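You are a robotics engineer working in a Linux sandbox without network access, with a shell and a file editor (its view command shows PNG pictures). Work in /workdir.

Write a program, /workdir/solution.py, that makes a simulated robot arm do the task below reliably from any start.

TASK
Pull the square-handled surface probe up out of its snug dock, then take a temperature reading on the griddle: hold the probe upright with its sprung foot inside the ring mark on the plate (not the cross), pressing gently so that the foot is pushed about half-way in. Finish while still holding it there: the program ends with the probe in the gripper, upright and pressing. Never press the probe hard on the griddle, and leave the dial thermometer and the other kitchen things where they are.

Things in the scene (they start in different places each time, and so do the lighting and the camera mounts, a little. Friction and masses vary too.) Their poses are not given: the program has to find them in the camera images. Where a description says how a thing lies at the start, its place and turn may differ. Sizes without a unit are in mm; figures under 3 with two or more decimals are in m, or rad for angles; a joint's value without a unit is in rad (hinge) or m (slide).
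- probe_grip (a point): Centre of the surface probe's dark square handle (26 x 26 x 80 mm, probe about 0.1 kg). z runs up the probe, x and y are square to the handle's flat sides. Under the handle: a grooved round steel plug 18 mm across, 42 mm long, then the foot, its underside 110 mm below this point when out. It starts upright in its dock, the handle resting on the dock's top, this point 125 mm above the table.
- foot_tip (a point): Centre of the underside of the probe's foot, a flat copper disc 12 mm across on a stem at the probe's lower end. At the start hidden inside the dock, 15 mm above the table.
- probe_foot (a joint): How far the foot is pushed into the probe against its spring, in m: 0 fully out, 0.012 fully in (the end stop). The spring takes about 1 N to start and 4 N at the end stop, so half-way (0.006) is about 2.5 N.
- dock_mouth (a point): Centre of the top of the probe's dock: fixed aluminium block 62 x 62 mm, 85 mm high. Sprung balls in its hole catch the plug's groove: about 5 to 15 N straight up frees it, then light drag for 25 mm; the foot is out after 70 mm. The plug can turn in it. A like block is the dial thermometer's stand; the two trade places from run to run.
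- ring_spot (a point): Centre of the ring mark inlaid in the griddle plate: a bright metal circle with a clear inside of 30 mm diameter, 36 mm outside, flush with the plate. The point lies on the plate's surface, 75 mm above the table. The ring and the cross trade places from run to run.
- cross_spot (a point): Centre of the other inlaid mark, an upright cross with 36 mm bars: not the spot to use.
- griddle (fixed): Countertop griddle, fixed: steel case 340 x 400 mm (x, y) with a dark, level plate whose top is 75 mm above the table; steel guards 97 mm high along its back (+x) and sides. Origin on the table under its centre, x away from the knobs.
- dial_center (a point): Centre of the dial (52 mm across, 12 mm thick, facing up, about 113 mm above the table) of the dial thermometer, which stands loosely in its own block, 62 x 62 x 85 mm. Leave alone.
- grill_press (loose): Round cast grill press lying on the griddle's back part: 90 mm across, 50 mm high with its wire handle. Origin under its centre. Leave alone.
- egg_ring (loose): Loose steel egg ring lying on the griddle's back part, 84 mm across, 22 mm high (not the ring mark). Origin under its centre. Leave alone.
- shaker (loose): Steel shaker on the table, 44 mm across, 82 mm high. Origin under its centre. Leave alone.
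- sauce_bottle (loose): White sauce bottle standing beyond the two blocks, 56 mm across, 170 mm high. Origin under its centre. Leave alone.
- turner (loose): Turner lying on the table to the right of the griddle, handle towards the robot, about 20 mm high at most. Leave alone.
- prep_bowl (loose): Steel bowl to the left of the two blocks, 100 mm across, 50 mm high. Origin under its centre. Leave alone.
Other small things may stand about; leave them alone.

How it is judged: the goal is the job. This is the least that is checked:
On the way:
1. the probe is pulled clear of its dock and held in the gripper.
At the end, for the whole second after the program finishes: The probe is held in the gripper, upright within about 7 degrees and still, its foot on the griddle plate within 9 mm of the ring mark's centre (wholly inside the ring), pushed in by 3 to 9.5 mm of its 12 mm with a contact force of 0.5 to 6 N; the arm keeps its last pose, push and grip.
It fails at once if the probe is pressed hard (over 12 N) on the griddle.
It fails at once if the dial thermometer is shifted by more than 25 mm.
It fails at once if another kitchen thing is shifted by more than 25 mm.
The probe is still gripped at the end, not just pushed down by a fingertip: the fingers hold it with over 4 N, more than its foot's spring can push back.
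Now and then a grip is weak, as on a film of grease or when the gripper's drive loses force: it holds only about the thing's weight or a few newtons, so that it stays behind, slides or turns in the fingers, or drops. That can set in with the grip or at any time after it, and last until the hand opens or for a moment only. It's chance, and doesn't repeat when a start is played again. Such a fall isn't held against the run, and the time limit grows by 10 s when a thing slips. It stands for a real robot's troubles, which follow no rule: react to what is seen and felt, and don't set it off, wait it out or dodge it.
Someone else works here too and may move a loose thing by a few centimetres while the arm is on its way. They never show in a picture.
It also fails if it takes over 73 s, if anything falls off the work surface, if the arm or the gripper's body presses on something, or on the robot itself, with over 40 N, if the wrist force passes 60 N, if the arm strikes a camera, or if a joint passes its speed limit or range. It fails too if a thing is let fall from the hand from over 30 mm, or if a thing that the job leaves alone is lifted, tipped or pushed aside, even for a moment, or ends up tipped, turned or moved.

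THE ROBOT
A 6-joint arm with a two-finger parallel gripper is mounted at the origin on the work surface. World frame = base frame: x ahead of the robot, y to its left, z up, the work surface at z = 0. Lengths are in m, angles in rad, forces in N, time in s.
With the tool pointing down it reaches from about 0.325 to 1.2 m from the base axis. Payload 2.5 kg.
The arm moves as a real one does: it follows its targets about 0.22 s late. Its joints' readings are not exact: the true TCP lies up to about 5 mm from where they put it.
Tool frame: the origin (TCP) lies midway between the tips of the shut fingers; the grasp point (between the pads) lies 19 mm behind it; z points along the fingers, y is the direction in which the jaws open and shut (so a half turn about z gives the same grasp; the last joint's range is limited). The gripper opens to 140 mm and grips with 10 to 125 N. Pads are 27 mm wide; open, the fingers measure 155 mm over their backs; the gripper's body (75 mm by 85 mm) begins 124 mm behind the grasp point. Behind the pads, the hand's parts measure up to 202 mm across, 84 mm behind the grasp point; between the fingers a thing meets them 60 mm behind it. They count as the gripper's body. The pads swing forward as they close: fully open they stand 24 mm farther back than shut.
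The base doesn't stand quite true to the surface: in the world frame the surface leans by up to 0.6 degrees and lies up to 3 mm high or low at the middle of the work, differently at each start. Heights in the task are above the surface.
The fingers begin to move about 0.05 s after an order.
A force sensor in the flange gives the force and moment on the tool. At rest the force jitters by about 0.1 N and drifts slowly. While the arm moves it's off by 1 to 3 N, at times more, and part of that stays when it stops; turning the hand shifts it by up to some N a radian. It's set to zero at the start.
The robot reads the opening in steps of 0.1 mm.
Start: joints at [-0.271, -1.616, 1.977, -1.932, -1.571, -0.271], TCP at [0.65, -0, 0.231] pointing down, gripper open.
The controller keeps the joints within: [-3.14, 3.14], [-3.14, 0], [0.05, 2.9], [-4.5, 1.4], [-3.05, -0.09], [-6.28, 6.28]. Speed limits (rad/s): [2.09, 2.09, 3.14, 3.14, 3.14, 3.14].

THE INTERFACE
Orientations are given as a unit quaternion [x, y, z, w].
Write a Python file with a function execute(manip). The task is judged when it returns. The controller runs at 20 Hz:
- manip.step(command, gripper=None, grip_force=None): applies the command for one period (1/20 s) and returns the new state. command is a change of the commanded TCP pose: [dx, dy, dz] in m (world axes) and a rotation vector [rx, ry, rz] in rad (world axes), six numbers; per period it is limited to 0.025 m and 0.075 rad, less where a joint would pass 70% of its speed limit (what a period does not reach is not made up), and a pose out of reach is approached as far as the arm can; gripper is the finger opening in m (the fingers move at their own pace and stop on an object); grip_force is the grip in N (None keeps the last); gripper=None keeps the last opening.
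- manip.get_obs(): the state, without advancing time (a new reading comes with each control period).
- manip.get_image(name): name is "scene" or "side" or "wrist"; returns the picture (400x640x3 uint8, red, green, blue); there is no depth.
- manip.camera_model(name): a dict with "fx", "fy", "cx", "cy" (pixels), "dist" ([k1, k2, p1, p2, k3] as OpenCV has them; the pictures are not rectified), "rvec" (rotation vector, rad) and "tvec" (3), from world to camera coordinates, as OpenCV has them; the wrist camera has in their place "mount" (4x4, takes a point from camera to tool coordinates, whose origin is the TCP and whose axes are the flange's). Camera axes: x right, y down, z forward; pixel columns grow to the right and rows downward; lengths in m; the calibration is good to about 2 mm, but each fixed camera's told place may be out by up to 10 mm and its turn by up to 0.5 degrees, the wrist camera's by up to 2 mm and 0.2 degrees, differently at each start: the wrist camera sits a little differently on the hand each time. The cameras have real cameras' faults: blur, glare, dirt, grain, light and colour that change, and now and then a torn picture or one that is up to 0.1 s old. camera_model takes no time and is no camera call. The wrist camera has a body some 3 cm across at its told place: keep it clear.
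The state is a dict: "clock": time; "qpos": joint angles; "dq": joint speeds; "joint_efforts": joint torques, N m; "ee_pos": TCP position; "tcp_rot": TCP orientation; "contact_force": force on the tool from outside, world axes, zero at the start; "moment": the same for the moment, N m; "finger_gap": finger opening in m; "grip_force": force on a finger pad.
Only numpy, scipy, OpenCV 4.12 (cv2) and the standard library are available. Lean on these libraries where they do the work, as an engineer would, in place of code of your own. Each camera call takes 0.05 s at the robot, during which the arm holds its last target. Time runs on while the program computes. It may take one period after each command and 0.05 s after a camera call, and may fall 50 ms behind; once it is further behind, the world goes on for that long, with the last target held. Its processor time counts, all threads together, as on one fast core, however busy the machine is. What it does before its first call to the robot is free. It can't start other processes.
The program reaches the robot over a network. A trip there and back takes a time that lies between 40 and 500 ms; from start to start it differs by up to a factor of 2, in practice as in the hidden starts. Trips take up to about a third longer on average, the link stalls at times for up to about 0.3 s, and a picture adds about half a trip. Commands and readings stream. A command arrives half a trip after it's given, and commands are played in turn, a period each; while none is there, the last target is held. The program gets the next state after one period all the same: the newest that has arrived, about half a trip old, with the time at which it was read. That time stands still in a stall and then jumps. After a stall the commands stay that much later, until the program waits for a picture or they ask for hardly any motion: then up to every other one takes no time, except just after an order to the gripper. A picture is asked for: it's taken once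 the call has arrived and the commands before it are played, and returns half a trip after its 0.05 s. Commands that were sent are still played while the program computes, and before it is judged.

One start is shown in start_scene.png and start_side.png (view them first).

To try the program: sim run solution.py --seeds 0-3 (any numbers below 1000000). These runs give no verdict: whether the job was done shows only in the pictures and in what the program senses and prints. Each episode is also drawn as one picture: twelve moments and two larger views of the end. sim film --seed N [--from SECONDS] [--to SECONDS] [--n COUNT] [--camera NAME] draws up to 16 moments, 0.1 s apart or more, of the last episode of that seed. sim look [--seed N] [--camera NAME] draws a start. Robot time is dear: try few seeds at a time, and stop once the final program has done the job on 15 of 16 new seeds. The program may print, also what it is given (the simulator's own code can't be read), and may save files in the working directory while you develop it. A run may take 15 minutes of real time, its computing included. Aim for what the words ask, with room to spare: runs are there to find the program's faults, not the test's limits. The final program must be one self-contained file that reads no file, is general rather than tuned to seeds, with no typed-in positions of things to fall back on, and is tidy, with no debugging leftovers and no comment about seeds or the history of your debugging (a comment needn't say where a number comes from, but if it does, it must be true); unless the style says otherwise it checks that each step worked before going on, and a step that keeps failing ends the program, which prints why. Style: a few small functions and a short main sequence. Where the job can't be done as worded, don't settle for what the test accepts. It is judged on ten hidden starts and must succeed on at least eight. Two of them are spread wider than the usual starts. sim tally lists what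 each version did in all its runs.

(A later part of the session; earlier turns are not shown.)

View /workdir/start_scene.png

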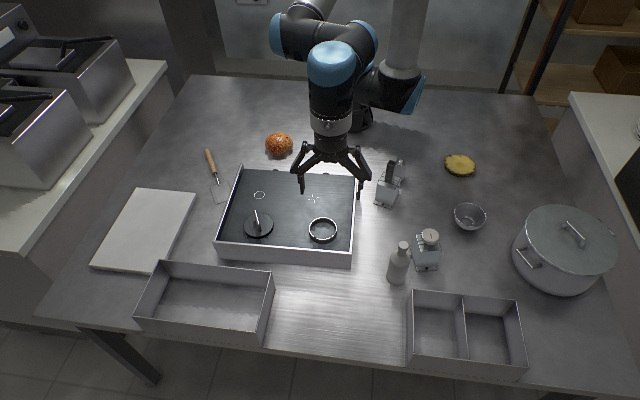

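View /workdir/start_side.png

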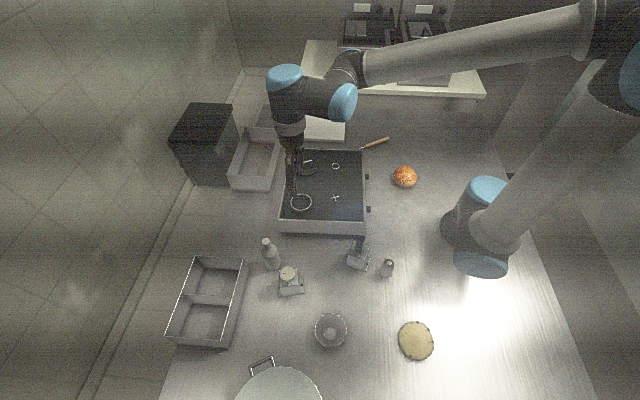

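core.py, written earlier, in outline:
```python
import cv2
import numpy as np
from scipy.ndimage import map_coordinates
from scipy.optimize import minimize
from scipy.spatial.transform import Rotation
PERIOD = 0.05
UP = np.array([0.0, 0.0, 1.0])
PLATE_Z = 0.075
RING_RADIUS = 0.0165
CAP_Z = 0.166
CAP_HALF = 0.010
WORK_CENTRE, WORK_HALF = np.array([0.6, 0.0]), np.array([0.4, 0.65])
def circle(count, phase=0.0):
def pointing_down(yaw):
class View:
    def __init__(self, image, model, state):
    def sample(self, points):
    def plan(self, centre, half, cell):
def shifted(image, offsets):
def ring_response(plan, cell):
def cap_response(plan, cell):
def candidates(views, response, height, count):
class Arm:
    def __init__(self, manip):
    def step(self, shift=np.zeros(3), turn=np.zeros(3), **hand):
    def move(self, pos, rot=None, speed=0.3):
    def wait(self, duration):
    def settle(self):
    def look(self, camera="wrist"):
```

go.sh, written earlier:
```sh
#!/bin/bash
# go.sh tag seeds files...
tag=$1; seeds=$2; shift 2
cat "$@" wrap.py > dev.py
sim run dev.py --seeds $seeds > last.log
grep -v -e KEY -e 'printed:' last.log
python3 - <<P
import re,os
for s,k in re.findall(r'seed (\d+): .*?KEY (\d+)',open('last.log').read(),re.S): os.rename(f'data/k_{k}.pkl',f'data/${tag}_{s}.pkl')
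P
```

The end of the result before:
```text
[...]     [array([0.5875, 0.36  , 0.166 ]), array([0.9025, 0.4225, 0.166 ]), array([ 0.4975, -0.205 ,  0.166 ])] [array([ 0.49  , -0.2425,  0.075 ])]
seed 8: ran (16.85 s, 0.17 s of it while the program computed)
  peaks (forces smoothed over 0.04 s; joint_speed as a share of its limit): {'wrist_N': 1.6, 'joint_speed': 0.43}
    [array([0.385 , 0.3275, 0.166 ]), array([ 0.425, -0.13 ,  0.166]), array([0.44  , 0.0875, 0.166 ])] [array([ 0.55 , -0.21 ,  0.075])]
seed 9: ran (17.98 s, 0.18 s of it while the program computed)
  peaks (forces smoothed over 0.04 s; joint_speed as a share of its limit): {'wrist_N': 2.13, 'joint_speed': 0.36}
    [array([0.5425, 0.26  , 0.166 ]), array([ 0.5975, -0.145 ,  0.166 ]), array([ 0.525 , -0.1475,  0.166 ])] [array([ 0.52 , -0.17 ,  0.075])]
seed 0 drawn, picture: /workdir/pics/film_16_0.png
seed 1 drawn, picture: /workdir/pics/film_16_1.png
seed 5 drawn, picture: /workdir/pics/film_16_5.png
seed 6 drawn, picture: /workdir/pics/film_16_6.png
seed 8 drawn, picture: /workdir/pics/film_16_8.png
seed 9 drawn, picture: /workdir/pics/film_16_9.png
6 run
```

```bash
cd /workdir; cat > dv.py <<'E'
import pickle,cv2,numpy as np
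np.set_printoptions(precision=4,suppress=True,linewidth=200)
def raw(f): return pickle.load(open(f'data/{f}.pkl','rb'))
def norm(a,size=300):
    lo,hi=np.percentile(a,[.3,99.7]);return cv2.resize(np.clip((a-lo)/(hi-lo+1e-6)*255,0,255).astype(np.uint8),(size,size))
C={0:((.6175,.215),(.445,-.22)),1:((.64,.245),(.46,-.0375)),5:((.44,.2825),(.5025,.025)),6:((.5875,.36),(.49,-.2425)),8:((.385,.3275),(.55,-.21)),9:((.5425,.26),(.52,-.17))}
E
python3 - <<'E'
from dv import *
from core import *
cols=[]
for s,(cap,ring) in C.items():
    c,o,_=raw(f'a_{s}');V=[View(im,c[n],st) for n,im,st in o]
    cols.append(np.vstack([norm(V[3].plan(np.r_[ring,.075],(.04,.04),.0003))]+[norm(V[i].plan(np.r_[cap,.166],(.04,.04),.0003)) for i in(5,6,7)]+[cv2.resize(o[7][1][:,120:520,1],(300,300))]))
cv2.imwrite('m.png',np.hstack(cols))
E
```

View /workdir/m.png

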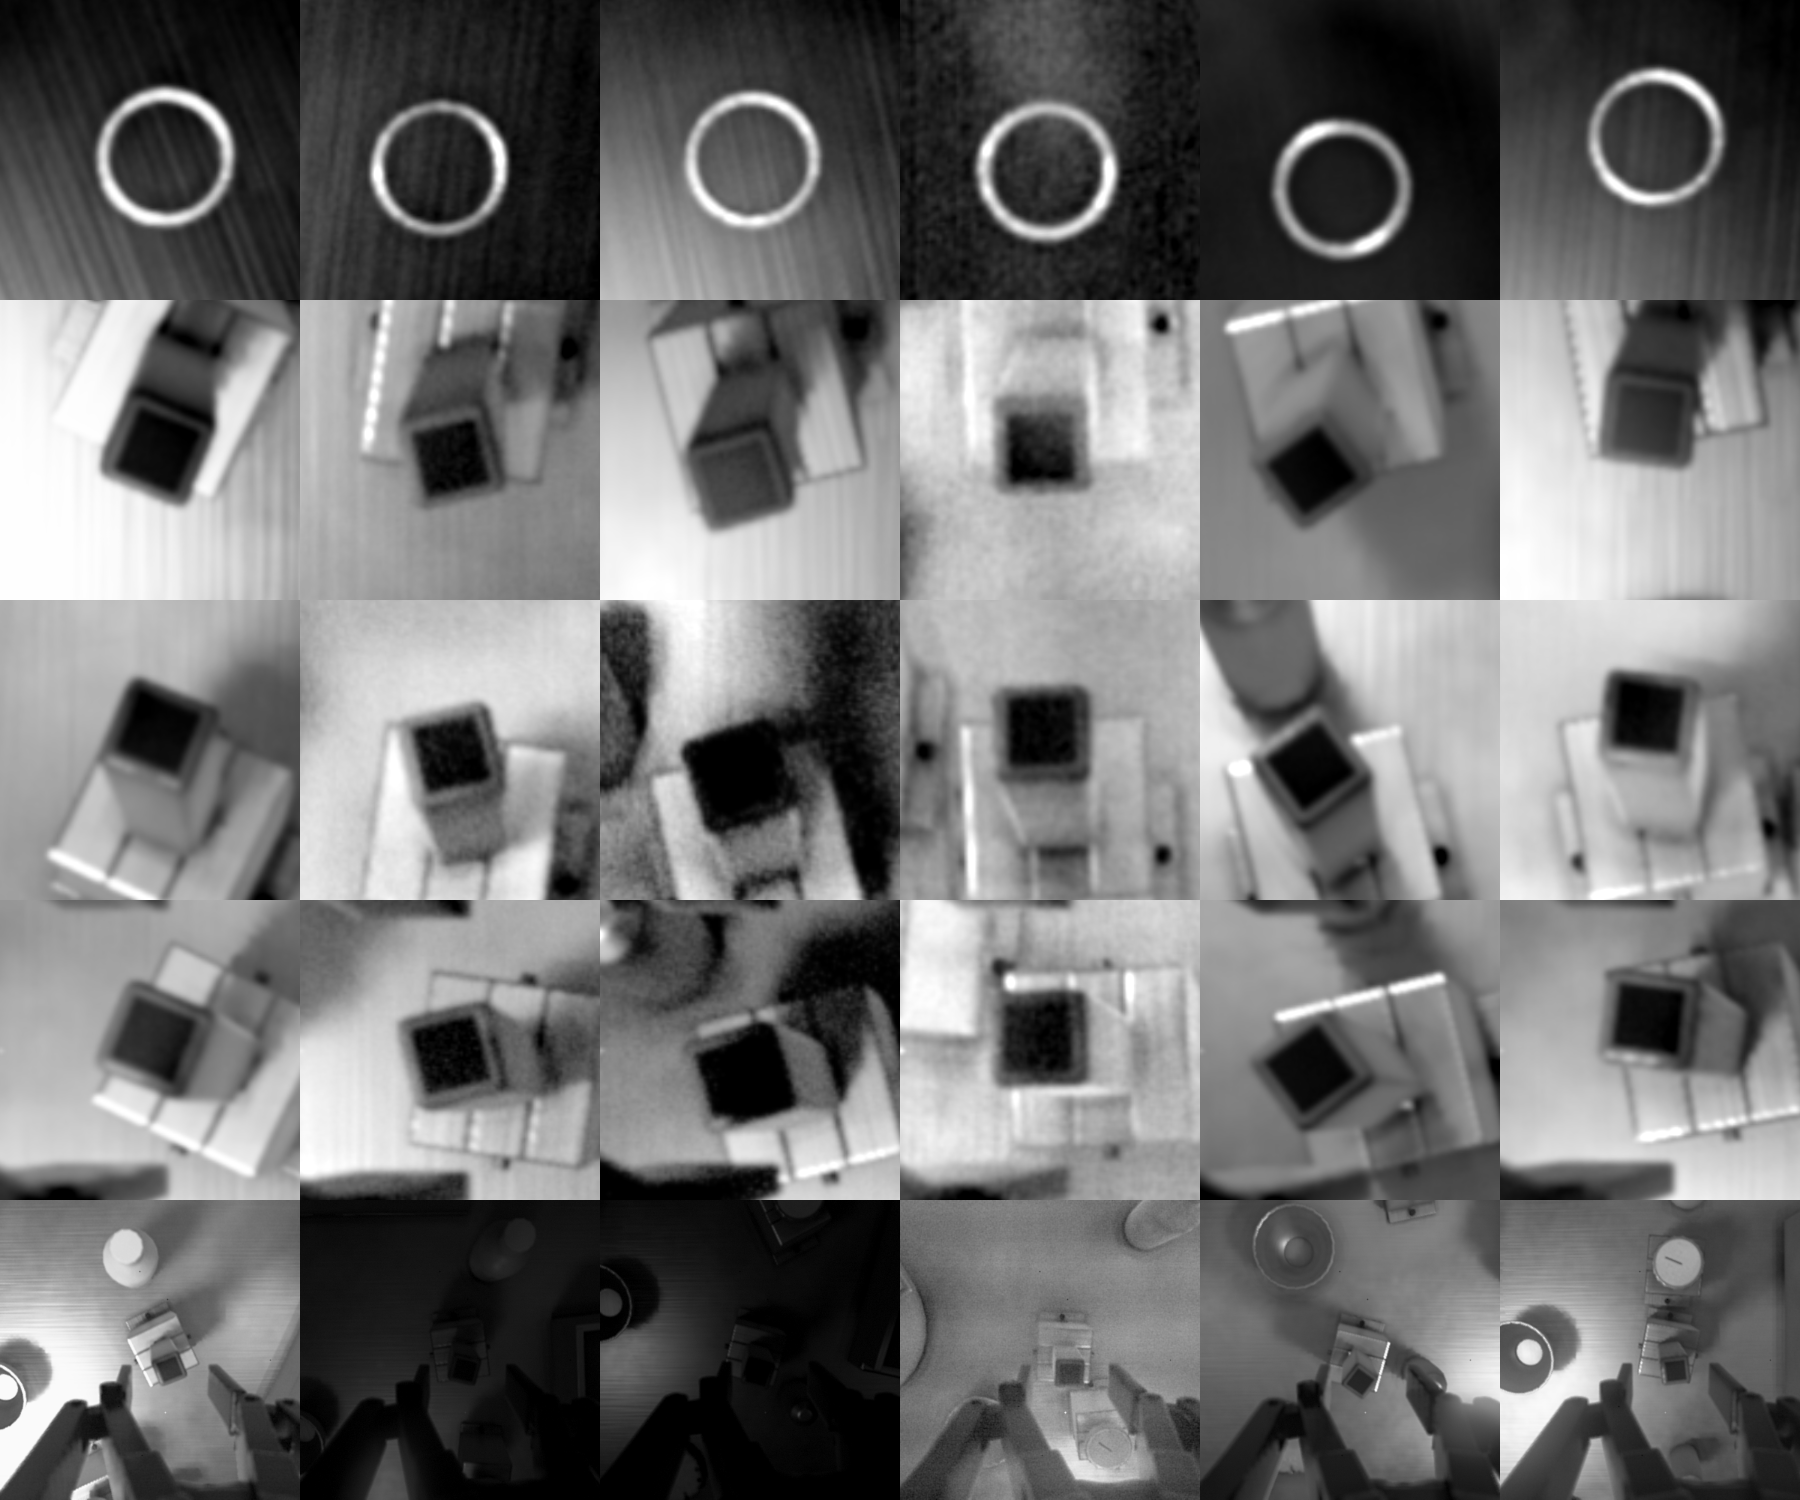

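```bash
cd /workdir; cat > t4.py <<'E'
from dv import *
from core import *
import time
def square(half,z,n=11):
    out,along=circle(4),circle(4,np.pi/2)
    p=out[:,None]*half+along[:,None]*np.linspace(-.75,.75,n)[:,None]*half+UP*z
    return p+out[:,None]*.001,p-out[:,None]*.001
def con(v,m,p,yaw):
    R=Rotation.from_rotvec(UP*yaw).as_matrix();p=np.asarray(p)[...,None,None,:]
    return (v.sample(m[0]@R.T+p)-v.sample(m[1]@R.T+p)).mean(-1)
def nm(f,x0,st): 
    x0=np.array(x0,float);st=np.array(st);n=len(x0)
    r=minimize(lambda d:-f(x0+d*st),np.zeros(n),method='Nelder-Mead',options=dict(initial_simplex=np.vstack([np.zeros(n),np.eye(n)]),xatol=.02,fatol=1));return x0+r.x*st,-r.fun
sat=lambda c:c/np.sqrt(np.abs(c)+.02)
if __name__=='__main__':
  for s,(cap,ring) in C.items():
    c,o,_=raw(f'a_{s}');V=[View(im,c[n],st) for n,im,st in o]
    g=np.mgrid[-20:21:1.5,-20:21:1.5,-6:7:3].reshape(3,-1).T*.001
    cs=circle(48)
    fr=lambda p:sum((v.sample(p[...,None,:]+cs*.0165)-.5*v.sample(p[...,None,:]+cs*.014)-.5*v.sample(p[...,None,:]+cs*.019)).mean(-1) for v in V[3:5])
    P=g+np.r_[ring,.075];r,sc=nm(fr,P[fr(P).argmax()],[.001]*3)
    P=g+np.r_[cap,.171];m=square(.009,0,4);t=time.process_time()
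    Y=np.radians(np.arange(0,90,7.5))
    S=np.array([sum(sat(con(v,m,P,y)).mean(-1) for v in V[5:]) for y in Y]);i,j=np.unravel_index(S.argmax(),S.shape);t=time.process_time()-t
    x,f=nm(lambda x:sum(sat(con(v,square(x[4],0),x[:3],x[3])).mean() for v in V[5:]),np.r_[P[j],Y[i],.009],[.001]*3+[.05,.0005])
    x2,f2=nm(lambda x:sum(sat(con(v,square(x[4],0),x[:3],x[3])).mean() for v in V[5:]),x+[0,0,-.005,0,.004],[.001]*3+[.05,.0005])
    print(s,r,round(sc,2),x,round(f,2),x2-np.r_[x[:4],0],round(f2,2),round(t,2))
E
python3 t4.py
```

```text
0 [ 0.4495 -0.2197  0.0803] 1.4 [0.6202 0.2129 0.1739 0.3831 0.0088] 1.57 [-0.0003 -0.0001 -0.0049 -0.0096  0.013 ] 1.74 0.29
1 [ 0.4575 -0.0339  0.0787] 2.23 [0.6404 0.2466 0.1678 1.3319 0.0088] 2.48 [-0.0001 -0.0002 -0.0049 -0.0098  0.0132] 1.93 0.59
5 [0.5032 0.0268 0.0778] 3.17 [ 0.4359  0.2922  0.1664 -0.2983  0.0104] 1.88 [ 0.0014 -0.0028 -0.0014  0.0035  0.0129] 2.67 0.54
6 [ 0.4897 -0.2392  0.082 ] 1.36 [ 0.5859  0.3573  0.1738 -0.02    0.0089] 1.28 [-0.0002 -0.0002 -0.005  -0.0036  0.0126] 1.45 0.43
8 [ 0.5478 -0.2008  0.0786] 1.93 [0.375  0.3324 0.1683 0.9382 0.0088] 1.75 [ 0.      0.0008 -0.0053 -0.0007  0.0128] 1.37 0.43
9 [ 0.5218 -0.1746  0.0792] 1.34 [0.5423 0.252  0.1674 0.134  0.0088] 1.55 [-0.0002 -0.0001 -0.0042 -0.0175  0.0131] 1.55 0.45
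```

```bash
cd /workdir; cat > m2.py <<'E'
def square_edges(half, height, count):
    out, along = circle(4)[:, None], circle(4, np.pi / 2)[:, None]
    edge = half * (out + along * np.linspace(-0.75, 0.75, count)[:, None]) + height * UP
    return np.array([edge + 0.001 * out, edge - 0.001 * out])
def cap_outline(count):
    return np.concatenate([square_edges(0.009, 0, count), square_edges(0.013, -0.005, count)], axis=1)
def ring_outline(count):
    arcs = circle(4 * count).reshape(4, count, 3)
    return np.array([np.r_[arcs, arcs] * RING_RADIUS, np.r_[arcs * 0.0135, arcs * 0.0195]])
def match(views, points):
    contrast = np.array([(v.sample(points[..., 0, :, :, :]) - v.sample(points[..., 1, :, :, :])).mean(axis=-1) for v in views])
    return (contrast / np.sqrt(np.abs(contrast) + 0.02)).mean(axis=(0, -1))
def maximise(score, start, steps):
    count = len(start)
    best = minimize(lambda d: -score(start + d * steps), np.zeros(count), method="Nelder-Mead",
                    options={"initial_simplex": np.eye(count + 1, count), "xatol": 0.03, "fatol": 1})
    return start + best.x * steps, -best.fun
def locate(views, outline, guess, yaws):
    turned = lambda points, yaw: points @ Rotation.from_rotvec(yaw * UP).as_matrix().T
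    grid = guess + np.mgrid[-20:21:2, -20:21:2, -8:9:4].reshape(3, -1).T / 1000
    scores = np.array([match(views, grid[:, None, None, None] + turned(outline(3), yaw)) for yaw in yaws])
    i, j = np.unravel_index(scores.argmax(), scores.shape)
    points = outline(12)
    pose, score = maximise(lambda p: match(views, p[:3] + turned(points, p[3])), np.r_[grid[j], yaws[i]], np.array([.001, .001, .002, .05]))
    return pose[:3], pose[3], score

def execute(manip):
    arm=Arm(manip)
    arm.step(gripper=0.0,grip_force=20)
    arm.move(np.array([0.5,0,0.48]));arm.settle()
    V=[arm.look(n) for n in('scene','side','wrist')]
    caps=candidates(V,cap_response,CAP_Z,3);rings=candidates(V,ring_response,PLATE_Z,1)
    arm.step(gripper=0.056)
    ring,_,s1=locate([arm.look_from(rings[0]+[0.02,dy,0.29]) for dy in(-.09,.09)],ring_outline,rings[0],[0])
    cap,yaw,s2=locate([arm.look_from(caps[0]+[0.02,dy,0.29]) for dy in(-.09,.09)],cap_outline,caps[0],np.radians(np.arange(-40,41,10)))
    print(ring,s1,cap,yaw,s2)
    def rep(t): print(t,arm.state['clock'],arm.wait(.5),arm.state['moment'],arm.state['finger_gap'],arm.state['grip_force'],arm.state['ee_pos']-arm.pos)
    arm.move(cap+0.025*UP,pointing_down(yaw));arm.settle();arm.look()
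    arm.move(cap-0.055*UP,speed=.08);arm.settle();arm.look();rep('down')
    arm.step(gripper=0,grip_force=15);arm.wait(1);rep('soft')
    arm.step(gripper=0,grip_force=60);arm.wait(.5);rep('hard');arm.look()
    arm.move(arm.pos+.03*UP,speed=.025);arm.move(arm.pos+.09*UP,speed=.08);arm.settle();rep('up');arm.look()
    arm.move(np.r_[ring[:2],arm.pos[2]]);arm.move(ring+(.1+.006)*UP);arm.settle();arm.look();arm.look('scene');arm.look('side');rep('hover');rep('hover');rep('hover')
    for i in range(170):
        arm.step(-.0001*UP)
    for i in range(5):rep('in')
    arm.look()
    for i in range(5):
        arm.move(arm.pos+.003*UP);arm.wait(1.5)
E
./go.sh b 0,5,8 core.py m2.py; python3 -c "import matplotlib; print('mpl')"
```

```text
seed 0: ran (50.85 s, 0.31 s of it while the program computed)
  peaks (forces smoothed over 0.04 s; joint_speed as a share of its limit): {'wrist_N': 8.96, 'joint_speed': 0.43}
    [ 0.4495 -0.2196  0.0804] 0.8772764801979065 [0.6199 0.2129 0.1742] 0.3832391304890613 0.5350919961929321
    down 16.1833 [-3.7484  0.712  -0.3117] [0.0328 0.117  0.0343] 0.055999999999999994 0.0 [ 0. -0.  0.]
    soft 17.725 [-3.7081  0.8737  0.0345] [0.174  0.1294 0.035 ] 0.025759999999999998 15.899877548217773 [0.0001 0.0001 0.0001]
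    hard 18.7917 [-3.7039  0.7713  1.3901] [0.1917 0.119  0.0408] 0.024919999999999998 58.77272129058838 [0.0002 0.0001 0.0002]
    up 22.75 [-3.8015  0.3217 -1.8204] [-0.0021  0.1334  0.0348] 0.024919999999999998 59.64078068733215 [-0.0001  0.     -0.0001]
    hover 27.7083 [-4.7207 -0.416  -1.51  ] [-0.0239  0.1654  0.0404] 0.024919999999999998 59.6429318189621 [-0.      0.0001 -0.0001]
    hover 28.2 [-4.8238 -0.353  -1.4004] [-0.0229  0.1681  0.0415] 0.024919999999999998 59.64315354824066 [-0.      0.0001 -0.0001]
    hover 28.7 [-4.6598 -0.3832 -1.4665] [-0.0051  0.1594  0.0444] 0.024919999999999998 59.643062353134155 [-0.0001  0.0001 -0.0001]
    in 37.675 [-4.4207  0.0369  2.0846] [0.1811 0.2657 0.0397] 0.024919999999999998 59.83064889907837 [ 0.0001 -0.      0.0002]
    in 38.1833 [-4.1321 -0.0598  1.9915] [0.1815 0.2648 0.0391] 0.024919999999999998 59.834187626838684 [ 0.0001 -0.      0.0001]
    in 38.6833 [-4.2345  0.0018  2.0149] [0.1851 0.2458 0.0362] 0.024919999999999998 59.83356177806854 [ 0.0001 -0.      0.0001]
    in 39.1833 [-4.1746  0.1054  1.9406] [0.1809 0.2596 0.0397] 0.024919999999999998 59.83367085456848 [ 0.0001 -0.0001  0.0001]
    in 39.7083 [-4.2223  0.1306  1.9967] [0.1844 0.2596 0.0398] 0.024919999999999998 59.83398735523224 [ 0.0001 -0.      0.0001]
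seed 5: ran (52.88 s, 0.33 s of it while the program computed)
  peaks (forces smoothed over 0.04 s; joint_speed as a share of its limit): {'wrist_N': 7.89, 'joint_speed': 0.37}
    [0.5032 0.0268 0.0779] 1.3235094547271729 [0.4372 0.2893 0.1716] -0.30234614949440997 0.6464223265647888
    down 17.6417 [ 1.1093 -0.2152  0.3671] [ 0.0038 -0.0727 -0.039 ] 0.055999999999999994 0.0 [ 0. -0. -0.]
    soft 19.15 [ 2.1576  2.6572 -0.3409] [ 1.2009 -0.5357 -0.0345] 0.025619999999999997 19.436279833316803 [0.0001 0.0002 0.0001]
    hard 20.2 [2.0279 1.8712 0.9908] [ 0.8966 -0.3914 -0.0419] 0.024919999999999998 58.79347085952759 [0.0002 0.0002 0.0002]
    up 24.4167 [ 1.2688 -0.2649 -1.5346] [-0.0466 -0.0841 -0.0427] 0.024919999999999998 60.07636785507202 [-0.0001 -0.     -0.0001]
    hover 29.4333 [ 1.3528 -0.403  -1.112 ] [-0.021  -0.0838 -0.0488] 0.024919999999999998 60.08541405200958 [-0.0001  0.     -0.0001]
    hover 29.9333 [ 1.3313 -0.369  -1.0717] [-0.0206 -0.0796 -0.0458] 0.024919999999999998 60.08528530597687 [-0.0001  0.     -0.0001]
    hover 30.4583 [ 1.4254 -0.3217 -1.0317] [-0.0312 -0.0801 -0.05  ] 0.024919999999999998 60.08572161197662 [-0.0001  0.     -0.0001]
    in 39.4333 [0.9627 0.0315 2.021 ] [ 0.1505  0.0986 -0.0568] 0.024919999999999998 60.32021999359131 [0.0001 0.     0.0002]
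    in 39.9167 [ 0.9542 -0.0195  2.2875] [ 0.1371  0.0867 -0.048 ] 0.024919999999999998 60.31843900680542 [ 0.0001 -0.      0.0001]
    in 40.4417 [ 0.8968 -0.1071  2.441 ] [ 0.1519  0.0959 -0.0412] 0.024919999999999998 60.31799554824829 [ 0.0001 -0.      0.0001]
    in 40.9667 [ 0.9803 -0.0365  2.5485] [ 0.1492  0.0994 -0.0457] 0.024919999999999998 60.31807780265808 [0.0001 0.     0.0001]
    in 41.4417 [ 0.9735 -0.0608  2.4323] [ 0.1476  0.1022 -0.0434] 0.024919999999999998 60.31803488731384 [ 0.0001 -0.      0.0001]
seed 8: ran (53.6 s, 0.39 s of it while the program computed)
  peaks (forces smoothed over 0.04 s; joint_speed as a share of its limit): {'wrist_N': 1.6, 'joint_speed': 0.45}
    [ 0.5478 -0.2008  0.0785] 1.0505735874176025 [0.375  0.3327 0.1675] -0.61132707595474 0.48112156987190247
    down 18.0917 [-2.8567  4.3185 -0.3451] [-0.0013  0.002   0.0224] 0.055999999999999994 0.0 [-0. -0. -0.]
    soft 19.6417 [-2.7212  4.4483 -0.1446] [ 0.0603 -0.0571  0.0245] 0.0259 3.1039370968937874 [ 0.  0. -0.]
    hard 20.525 [-2.7423  4.4787 -0.2087] [ 0.0697 -0.0479  0.0224] 0.0259 3.1047306954860687 [0. 0. 0.]
    up 24.8333 [-2.2328  4.2318 -0.2782] [0.0015 0.0014 0.0195] 0.0 0.0 [-0. -0. -0.]
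    hover 30.2667 [-2.8182  3.7319 -0.0845] [-0.0006 -0.0038  0.0227] 0.0 0.0 [-0.  0. -0.]
    hover 30.7833 [-2.9152  3.7387 -0.063 ] [-0.0049 -0.0063  0.0212] 0.0 0.0 [-0. -0. -0.]
    hover 31.2833 [-2.8428  3.7152 -0.0796] [ 0.0056 -0.0022  0.0208] 0.0 0.0 [-0. -0. -0.]
    in 40.275 [-2.7099  3.8344 -0.1318] [-0.0077  0.002   0.0163] 0.0 0.0 [-0.     -0.      0.0001]
    in 40.775 [-2.5251  3.9749 -0.1903] [-0.0058  0.0121  0.0151] 0.0 0.0 [-0. -0. -0.]
    in 41.25 [-2.6842  4.0593 -0.151 ] [ 0.0016 -0.0121  0.0178] 0.0 0.0 [-0. -0. -0.]
    in 41.7667 [-2.7042  4.0219 -0.1191] [-0.0024  0.0005  0.0137] 0.0 0.0 [-0. -0. -0.]
    in 42.275 [-2.6621  3.9815 -0.1281] [-0.004   0.0022  0.0067] 0.0 0.0 [-0.      0.     -0.0001]
seed 0 drawn, picture: /workdir/pics/film_19_0.png
seed 5 drawn, picture: /workdir/pics/film_19_5.png
seed 8 drawn, picture: /workdir/pics/film_19_8.png
3 run
Traceback (most recent call last):
  File "<string>", line 1, in <module>
    import matplotlib; print('mpl')
    ^^^^^^^^^^^^^^^^^
ModuleNotFoundError: No module named 'matplotlib'
```

```bash
cd /workdir; cat >> dv.py <<'E'
def plot(series,w=900,h=350,xs=1,ys=1):
    im=np.full((h,w,3),255,np.uint8);X=np.concatenate([s[0] for s in series]);Y=np.concatenate([s[1] for s in series])
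    fx=lambda x:(40+(x-X.min())/np.ptp(X)*(w-50));fy=lambda y:(h-20-(y-Y.min())/np.ptp(Y)*(h-30))
    for x in np.arange(np.ceil(X.min()/xs)*xs,X.max(),xs): cv2.line(im,(int(fx(x)),0),(int(fx(x)),h),(220,)*3);cv2.putText(im,f'{x:g}',(int(fx(x)),h-4),0,.4,(0,0,0))
    for y in np.arange(np.ceil(Y.min()/ys)*ys,Y.max(),ys): cv2.line(im,(0,int(fy(y))),(w,int(fy(y))),(220,)*3);cv2.putText(im,f'{y:g}',(2,int(fy(y))),0,.4,(0,0,0))
    for (x,y),c in zip(series,[(200,0,0),(0,0,220),(0,150,0),(0,0,0)]*3): cv2.polylines(im,[np.c_[fx(np.array(x)),fy(np.array(y))].astype(np.int32)],0,c,1,cv2.LINE_AA)
    return im
def col(log,k): return np.array([l[3][k] for l in log])
E
python3 - <<'E'
from dv import *
rows=[];ims=[]
for s,rz,t0 in((0,.0804,27.7),(5,.0779,29.5)):
    c,o,log=raw(f'b_{s}');t=col(log,'clock');F=col(log,'contact_force');z=col(log,'ee_pos')[:,2];k=t>t0;d=(rz+.1-z)*1e3
    a=k&(t<t0+11);b=t>t0+11
    rows.append(np.hstack([plot([(t[t>16],F[t>16,2])],xs=2),plot([(d[a],F[a,2]),(d[b],F[b,2])])]))
    ims.append(np.hstack([norm(np.sqrt(o[i][1][160:360,250:450,::-1]),450) for i in(8,9,11,14)]))
cv2.imwrite('m.png',np.vstack(rows+ims))
E
```

View /workdir/m.png

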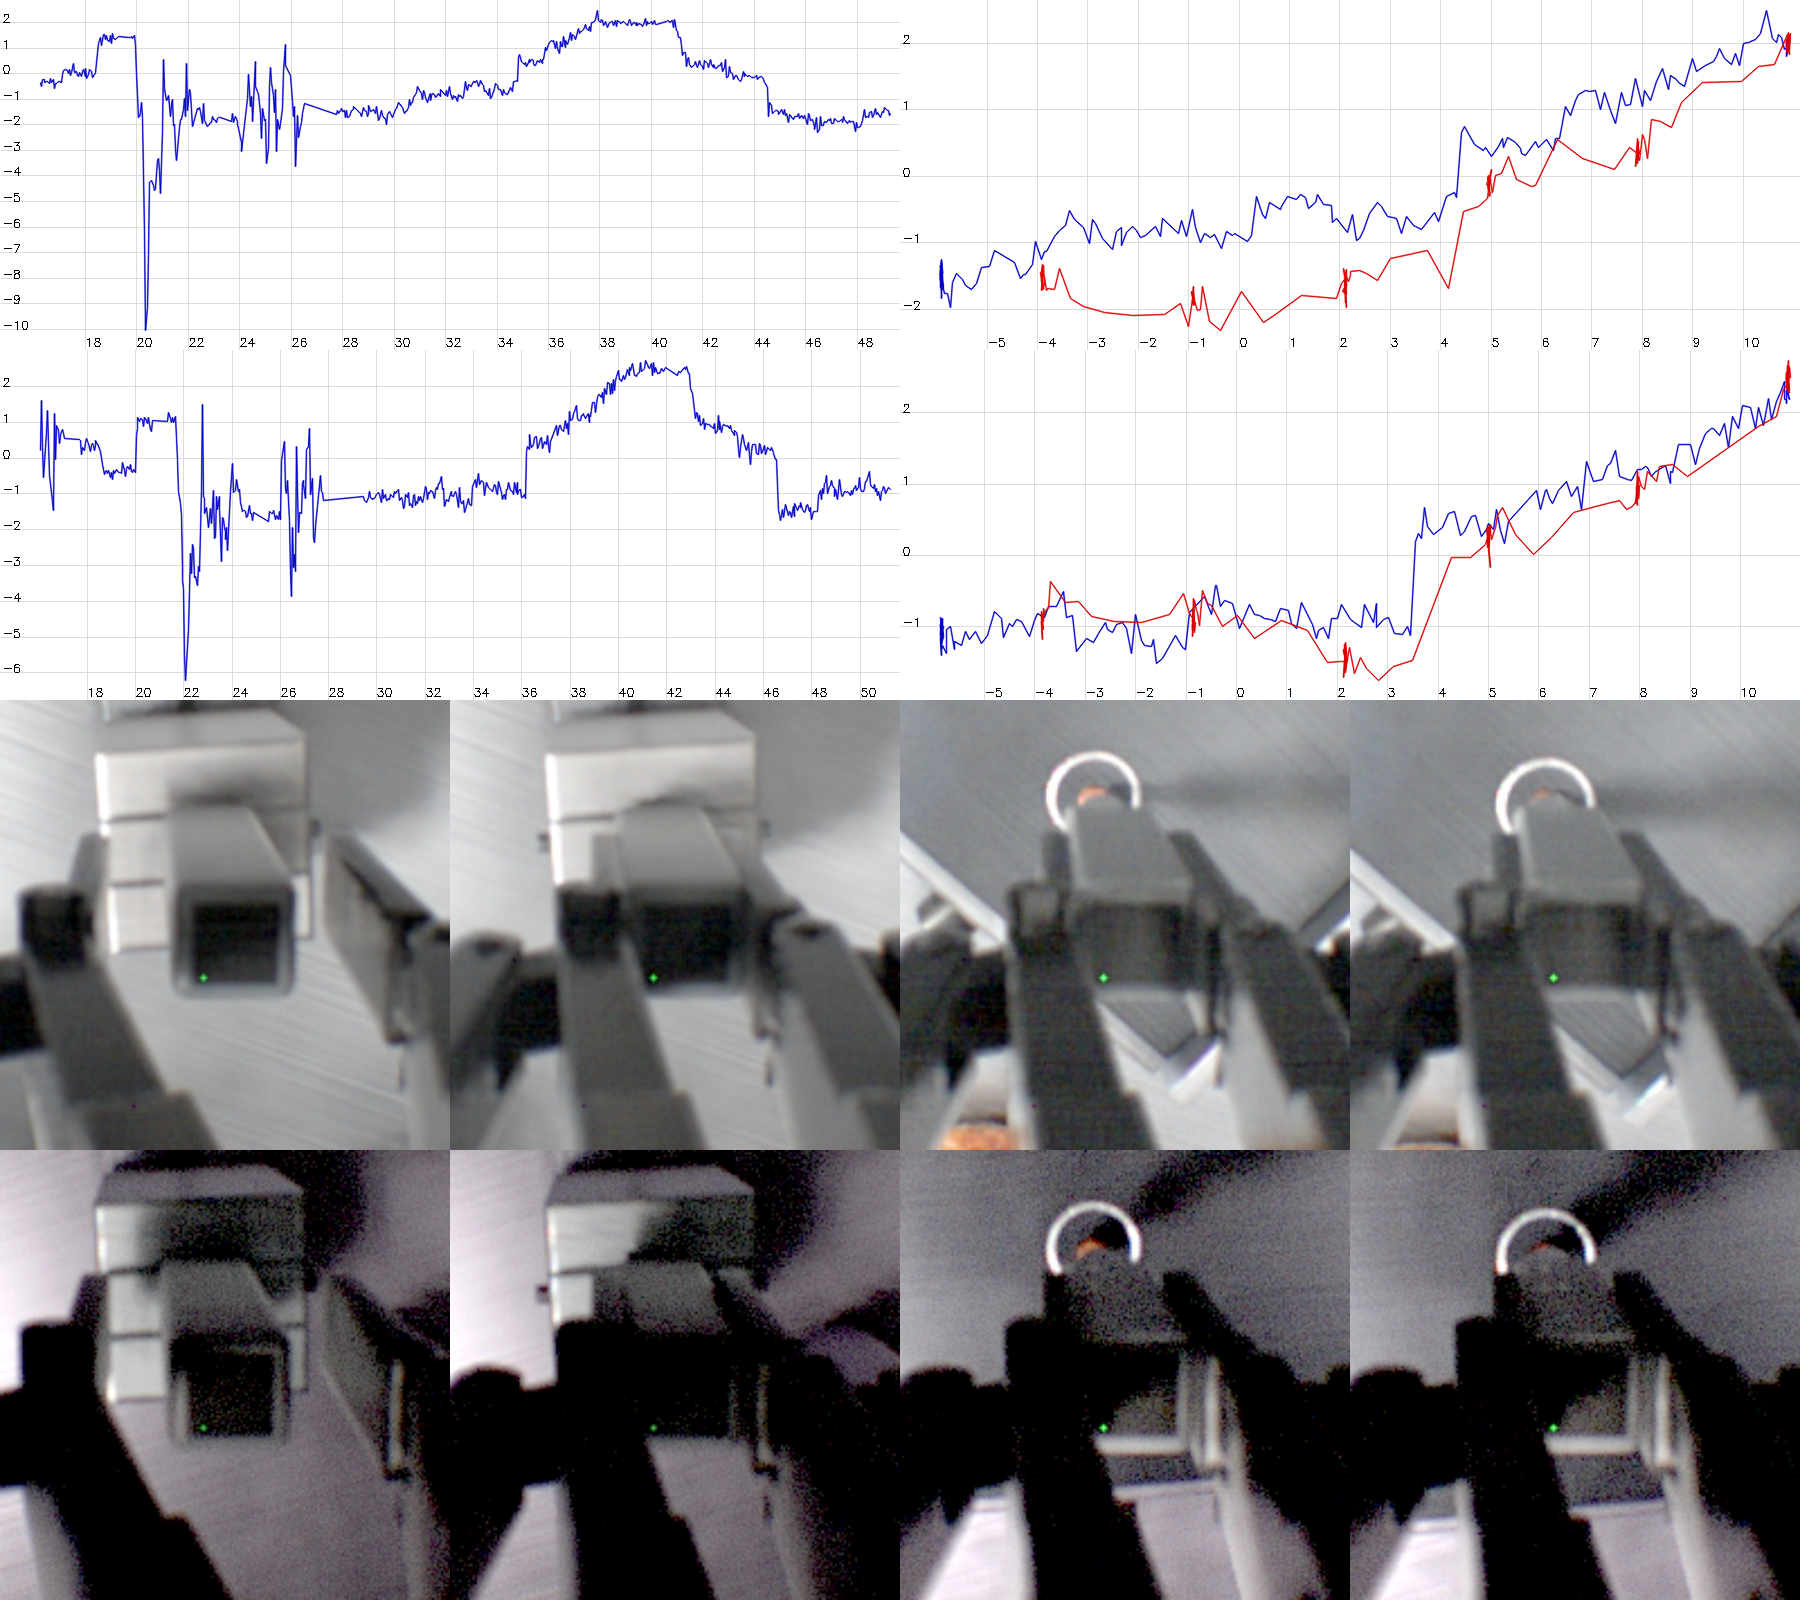

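```bash
cd /workdir; sed '/^def execute/,$d' m2.py > m3.py; cat >> m3.py <<'E'
def execute(manip):
    arm=Arm(manip)
    arm.step(gripper=0.0,grip_force=20)
    arm.move(np.array([0.5,0,0.48]));arm.settle()
    V=[arm.look(n) for n in('scene','side','wrist')]
    caps=candidates(V,cap_response,CAP_Z,3);rings=candidates(V,ring_response,PLATE_Z,1)
    arm.step(gripper=0.056);ring=rings[0]
    cap,yaw,s2=locate([arm.look_from(caps[0]+e) for e in([.02,-.08,.29],[-.04,0,.29],[.02,.08,.29])],cap_outline,caps[0],np.radians(np.arange(-40,41,10)))
    print(cap,yaw,s2)
    def rep(t): print(t,arm.state['clock'],arm.wait(.2),arm.state['moment'],arm.state['finger_gap'],arm.state['grip_force'],arm.state['ee_pos']-arm.pos)
    arm.move(cap+0.025*UP,pointing_down(yaw));arm.settle()
    g=cap-0.055*UP
    arm.move(g,speed=.08);arm.settle();arm.look();rep('down')
    arm.step(gripper=0,grip_force=15);arm.wait(.7)
    arm.step(gripper=0,grip_force=60);arm.wait(.3);arm.look()
    arm.move(g+.02*UP,speed=.025);arm.settle();arm.look();arm.move(g+.18*UP,speed=.1);arm.settle();arm.look()
    arm.move(np.r_[ring[:2],arm.pos[2]]);arm.move(ring+.16*UP);arm.settle();arm.look();rep('hover')
    arm.move(np.r_[ring[:2],g[2]+.18]);arm.move(g+.18*UP);arm.step(grip_force=10);arm.move(g+.08*UP);arm.settle();rep('pre')
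    arm.move(g+.005*UP,speed=.02);arm.settle();rep('in');arm.look()
    arm.step(gripper=.056);arm.wait(.6);arm.look()
    k=int(abs(cap[0])*1e6)%4;slide,tilt=[(.012,0),(.025,.05),(.006,-.1),(0,.1)][k];print('slide',slide,tilt)
    T=Rotation.from_rotvec(Rotation.from_euler('z',yaw).apply([0,-tilt,0]))
    piv=g+(.025+slide)*UP
    arm.move(piv-T.apply(.025*UP),T*pointing_down(yaw));arm.settle()
    arm.step(gripper=0,grip_force=15);arm.wait(.7)
    arm.step(gripper=0,grip_force=60);arm.wait(.3)
    arm.move(arm.pos+.02*UP,speed=.025);arm.move(arm.pos+.16*UP,speed=.1)
    arm.move(np.r_[ring[:2],arm.pos[2]]);arm.move(ring+.16*UP);arm.settle();arm.look();rep('hover')
E
./go.sh c 1,4,6,10 core.py m3.py
python3 - <<'E'
from dv import *
rows=[]
for s in(1,4,6,10):
    c,o,log=raw(f'c_{s}');t=col(log,'clock');F=col(log,'contact_force');z=col(log,'ee_pos')[:,2]
    d=(z-o[7][2]['ee_pos'][2])*1e3;a=(t>o[10][2]['clock'])&(t<o[11][2]['clock'])&(d<81)
    rows.append(np.hstack([norm(np.sqrt(o[i][1][170:320,280:430,::-1]),260) for i in(7,8,9,10,11,13)]+[plot([(d[a],F[a,i]-F[a,i][3]) for i in range(3)],440,260,10,2)]))
cv2.imwrite('m.png',np.vstack(rows))
E
```

View /workdir/m.png

```text
seed 1: ran (45.78 s, 0.55 s of it while the program computed)
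  peaks (forces smoothed over 0.04 s; joint_speed as a share of its limit): {'wrist_N': 9.38, 'joint_speed': 0.37}
    [0.6402 0.2465 0.1682] -0.2428973519029804 0.7107012867927551
    down 15.35 [-1.046  -0.0767  0.1517] [ 0.007  -0.0027 -0.0139] 0.055999999999999994 0.0 [ 0. -0.  0.]
    hover 25.7583 [-0.8049  0.2078 -0.5256] [ 0.0068 -0.0041 -0.0034] 0.02506 59.67041552066803 [-0.0001  0.0001 -0.0001]
    pre 29.3667 [-1.1892 -0.1256 -1.0378] [ 0.0004  0.0043 -0.0115] 0.02506 59.670424461364746 [-0.0001 -0.     -0.0001]
    in 33.8667 [-0.8516 -0.8485 -3.716 ] [-0.0778 -0.2024 -0.0203] 0.02506 59.41750109195709 [-0.0003 -0.     -0.0003]
    slide 0.025 0.05
    hover 43.925 [-0.9772 -0.2758 -1.182 ] [ 0.0302  0.152  -0.0182] 0.023659999999999997 59.675281047821045 [-0.0001  0.     -0.0001]
seed 4: ran (40.48 s, 0.43 s of it while the program computed)
  peaks (forces smoothed over 0.04 s; joint_speed as a share of its limit): {'wrist_N': 10.34, 'joint_speed': 0.39}
    [0.5448 0.2662 0.1695] 0.47936945405121023 0.5447391867637634
    down 13.3 [ 2.2501 -1.1166  0.6636] [-0.047  -0.0722  0.0262] 0.055999999999999994 0.0 [-0. -0.  0.]
    hover 22.3417 [ 2.6649 -0.7431 -0.0392] [-0.0344 -0.0751  0.039 ] 0.02506 59.849061369895935 [-0.0001 -0.     -0.0001]
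    pre 25.3833 [ 2.0196 -1.6208 -1.1005] [-0.0523 -0.0629  0.0458] 0.02506 59.8501056432724 [-0.0001 -0.      0.    ]
    in 29.6917 [ 2.0863 -1.0788 -3.1108] [ 0.1521 -0.2151  0.0197] 0.02506 59.74964261054993 [-0.0002 -0.     -0.    ]
    slide 0.025 0.05
    hover 38.6917 [ 2.6821 -1.9968 -0.7156] [-0.1351  0.0475  0.0304] 0.023799999999999998 59.69051778316498 [-0.0001 -0.     -0.0001]
seed 6: ran (47.79 s, 0.47 s of it while the program computed)
  peaks (forces smoothed over 0.04 s; joint_speed as a share of its limit): {'wrist_N': 8.74, 'joint_speed': 0.44}
    [0.5855 0.3573 0.1739] -0.031008651912681512 0.4474036991596222
    down 14.9333 [-0.3115  0.2858  0.3842] [-0.0001  0.0164 -0.0139] 0.055999999999999994 0.0 [ 0.  0. -0.]
    hover 26.1167 [ 0.3038  0.457  -1.2378] [ 0.0028  0.0007 -0.0031] 0.024919999999999998 59.69140112400055 [-0.0001  0.0001 -0.0001]
    pre 30.4833 [-0.3995  0.0346 -1.0681] [-0.008   0.0038 -0.0038] 0.025759999999999998 12.351841628551483 [-0.0001 -0.     -0.0001]
    in 35.175 [-2.4854  2.8595  3.8828] [ 1.1064  0.6226 -0.0449] 0.025759999999999998 12.825569361448288 [0.0002 0.0004 0.0003]
    slide 0.025 0.05
    hover 45.9417 [0.592  0.4101 0.7153] [ 0.0014  0.1254 -0.0059] 0.0 0.0 [ 0.  0. -0.]
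seed 10: ran (44.08 s, 0.59 s of it while the program computed)
  peaks (forces smoothed over 0.04 s; joint_speed as a share of its limit): {'wrist_N': 9.35, 'joint_speed': 0.36}
    [0.5469 0.3746 0.1704] -0.3357971821758718 0.5258920192718506
    down 14.8667 [-0.5383  1.3815 -0.3234] [-0.0136 -0.0199 -0.0583] 0.055999999999999994 0.0 [ 0. -0.  0.]
    hover 24.8 [ 0.2102  0.6239 -0.6523] [-0.0146  0.0177 -0.0182] 0.02506 59.70909655094147 [-0.0001  0.     -0.0001]
    pre 28.1917 [ 0.4357  0.9662 -0.3823] [-0.0166  0.0197 -0.0234] 0.02506 59.7083044052124 [-0.0001 -0.     -0.    ]
    in 32.6583 [-0.2013  0.5555 -2.3005] [-0.0372 -0.1814 -0.0429] 0.02506 59.53809678554535 [-0.0001 -0.0001 -0.    ]
    slide 0 0.1
    hover 42.2 [ 0.0962  0.4524 -1.379 ] [ 0.0934  0.2427 -0.0123] 0.02506 59.675806760787964 [-0.0001  0.     -0.0001]
seed 1 drawn, picture: /workdir/pics/film_23_1.png
seed 4 drawn, picture: /workdir/pics/film_23_4.png
seed 6 drawn, picture: /workdir/pics/film_23_6.png
seed 10 drawn, picture: /workdir/pics/film_23_10.png
4 run
```

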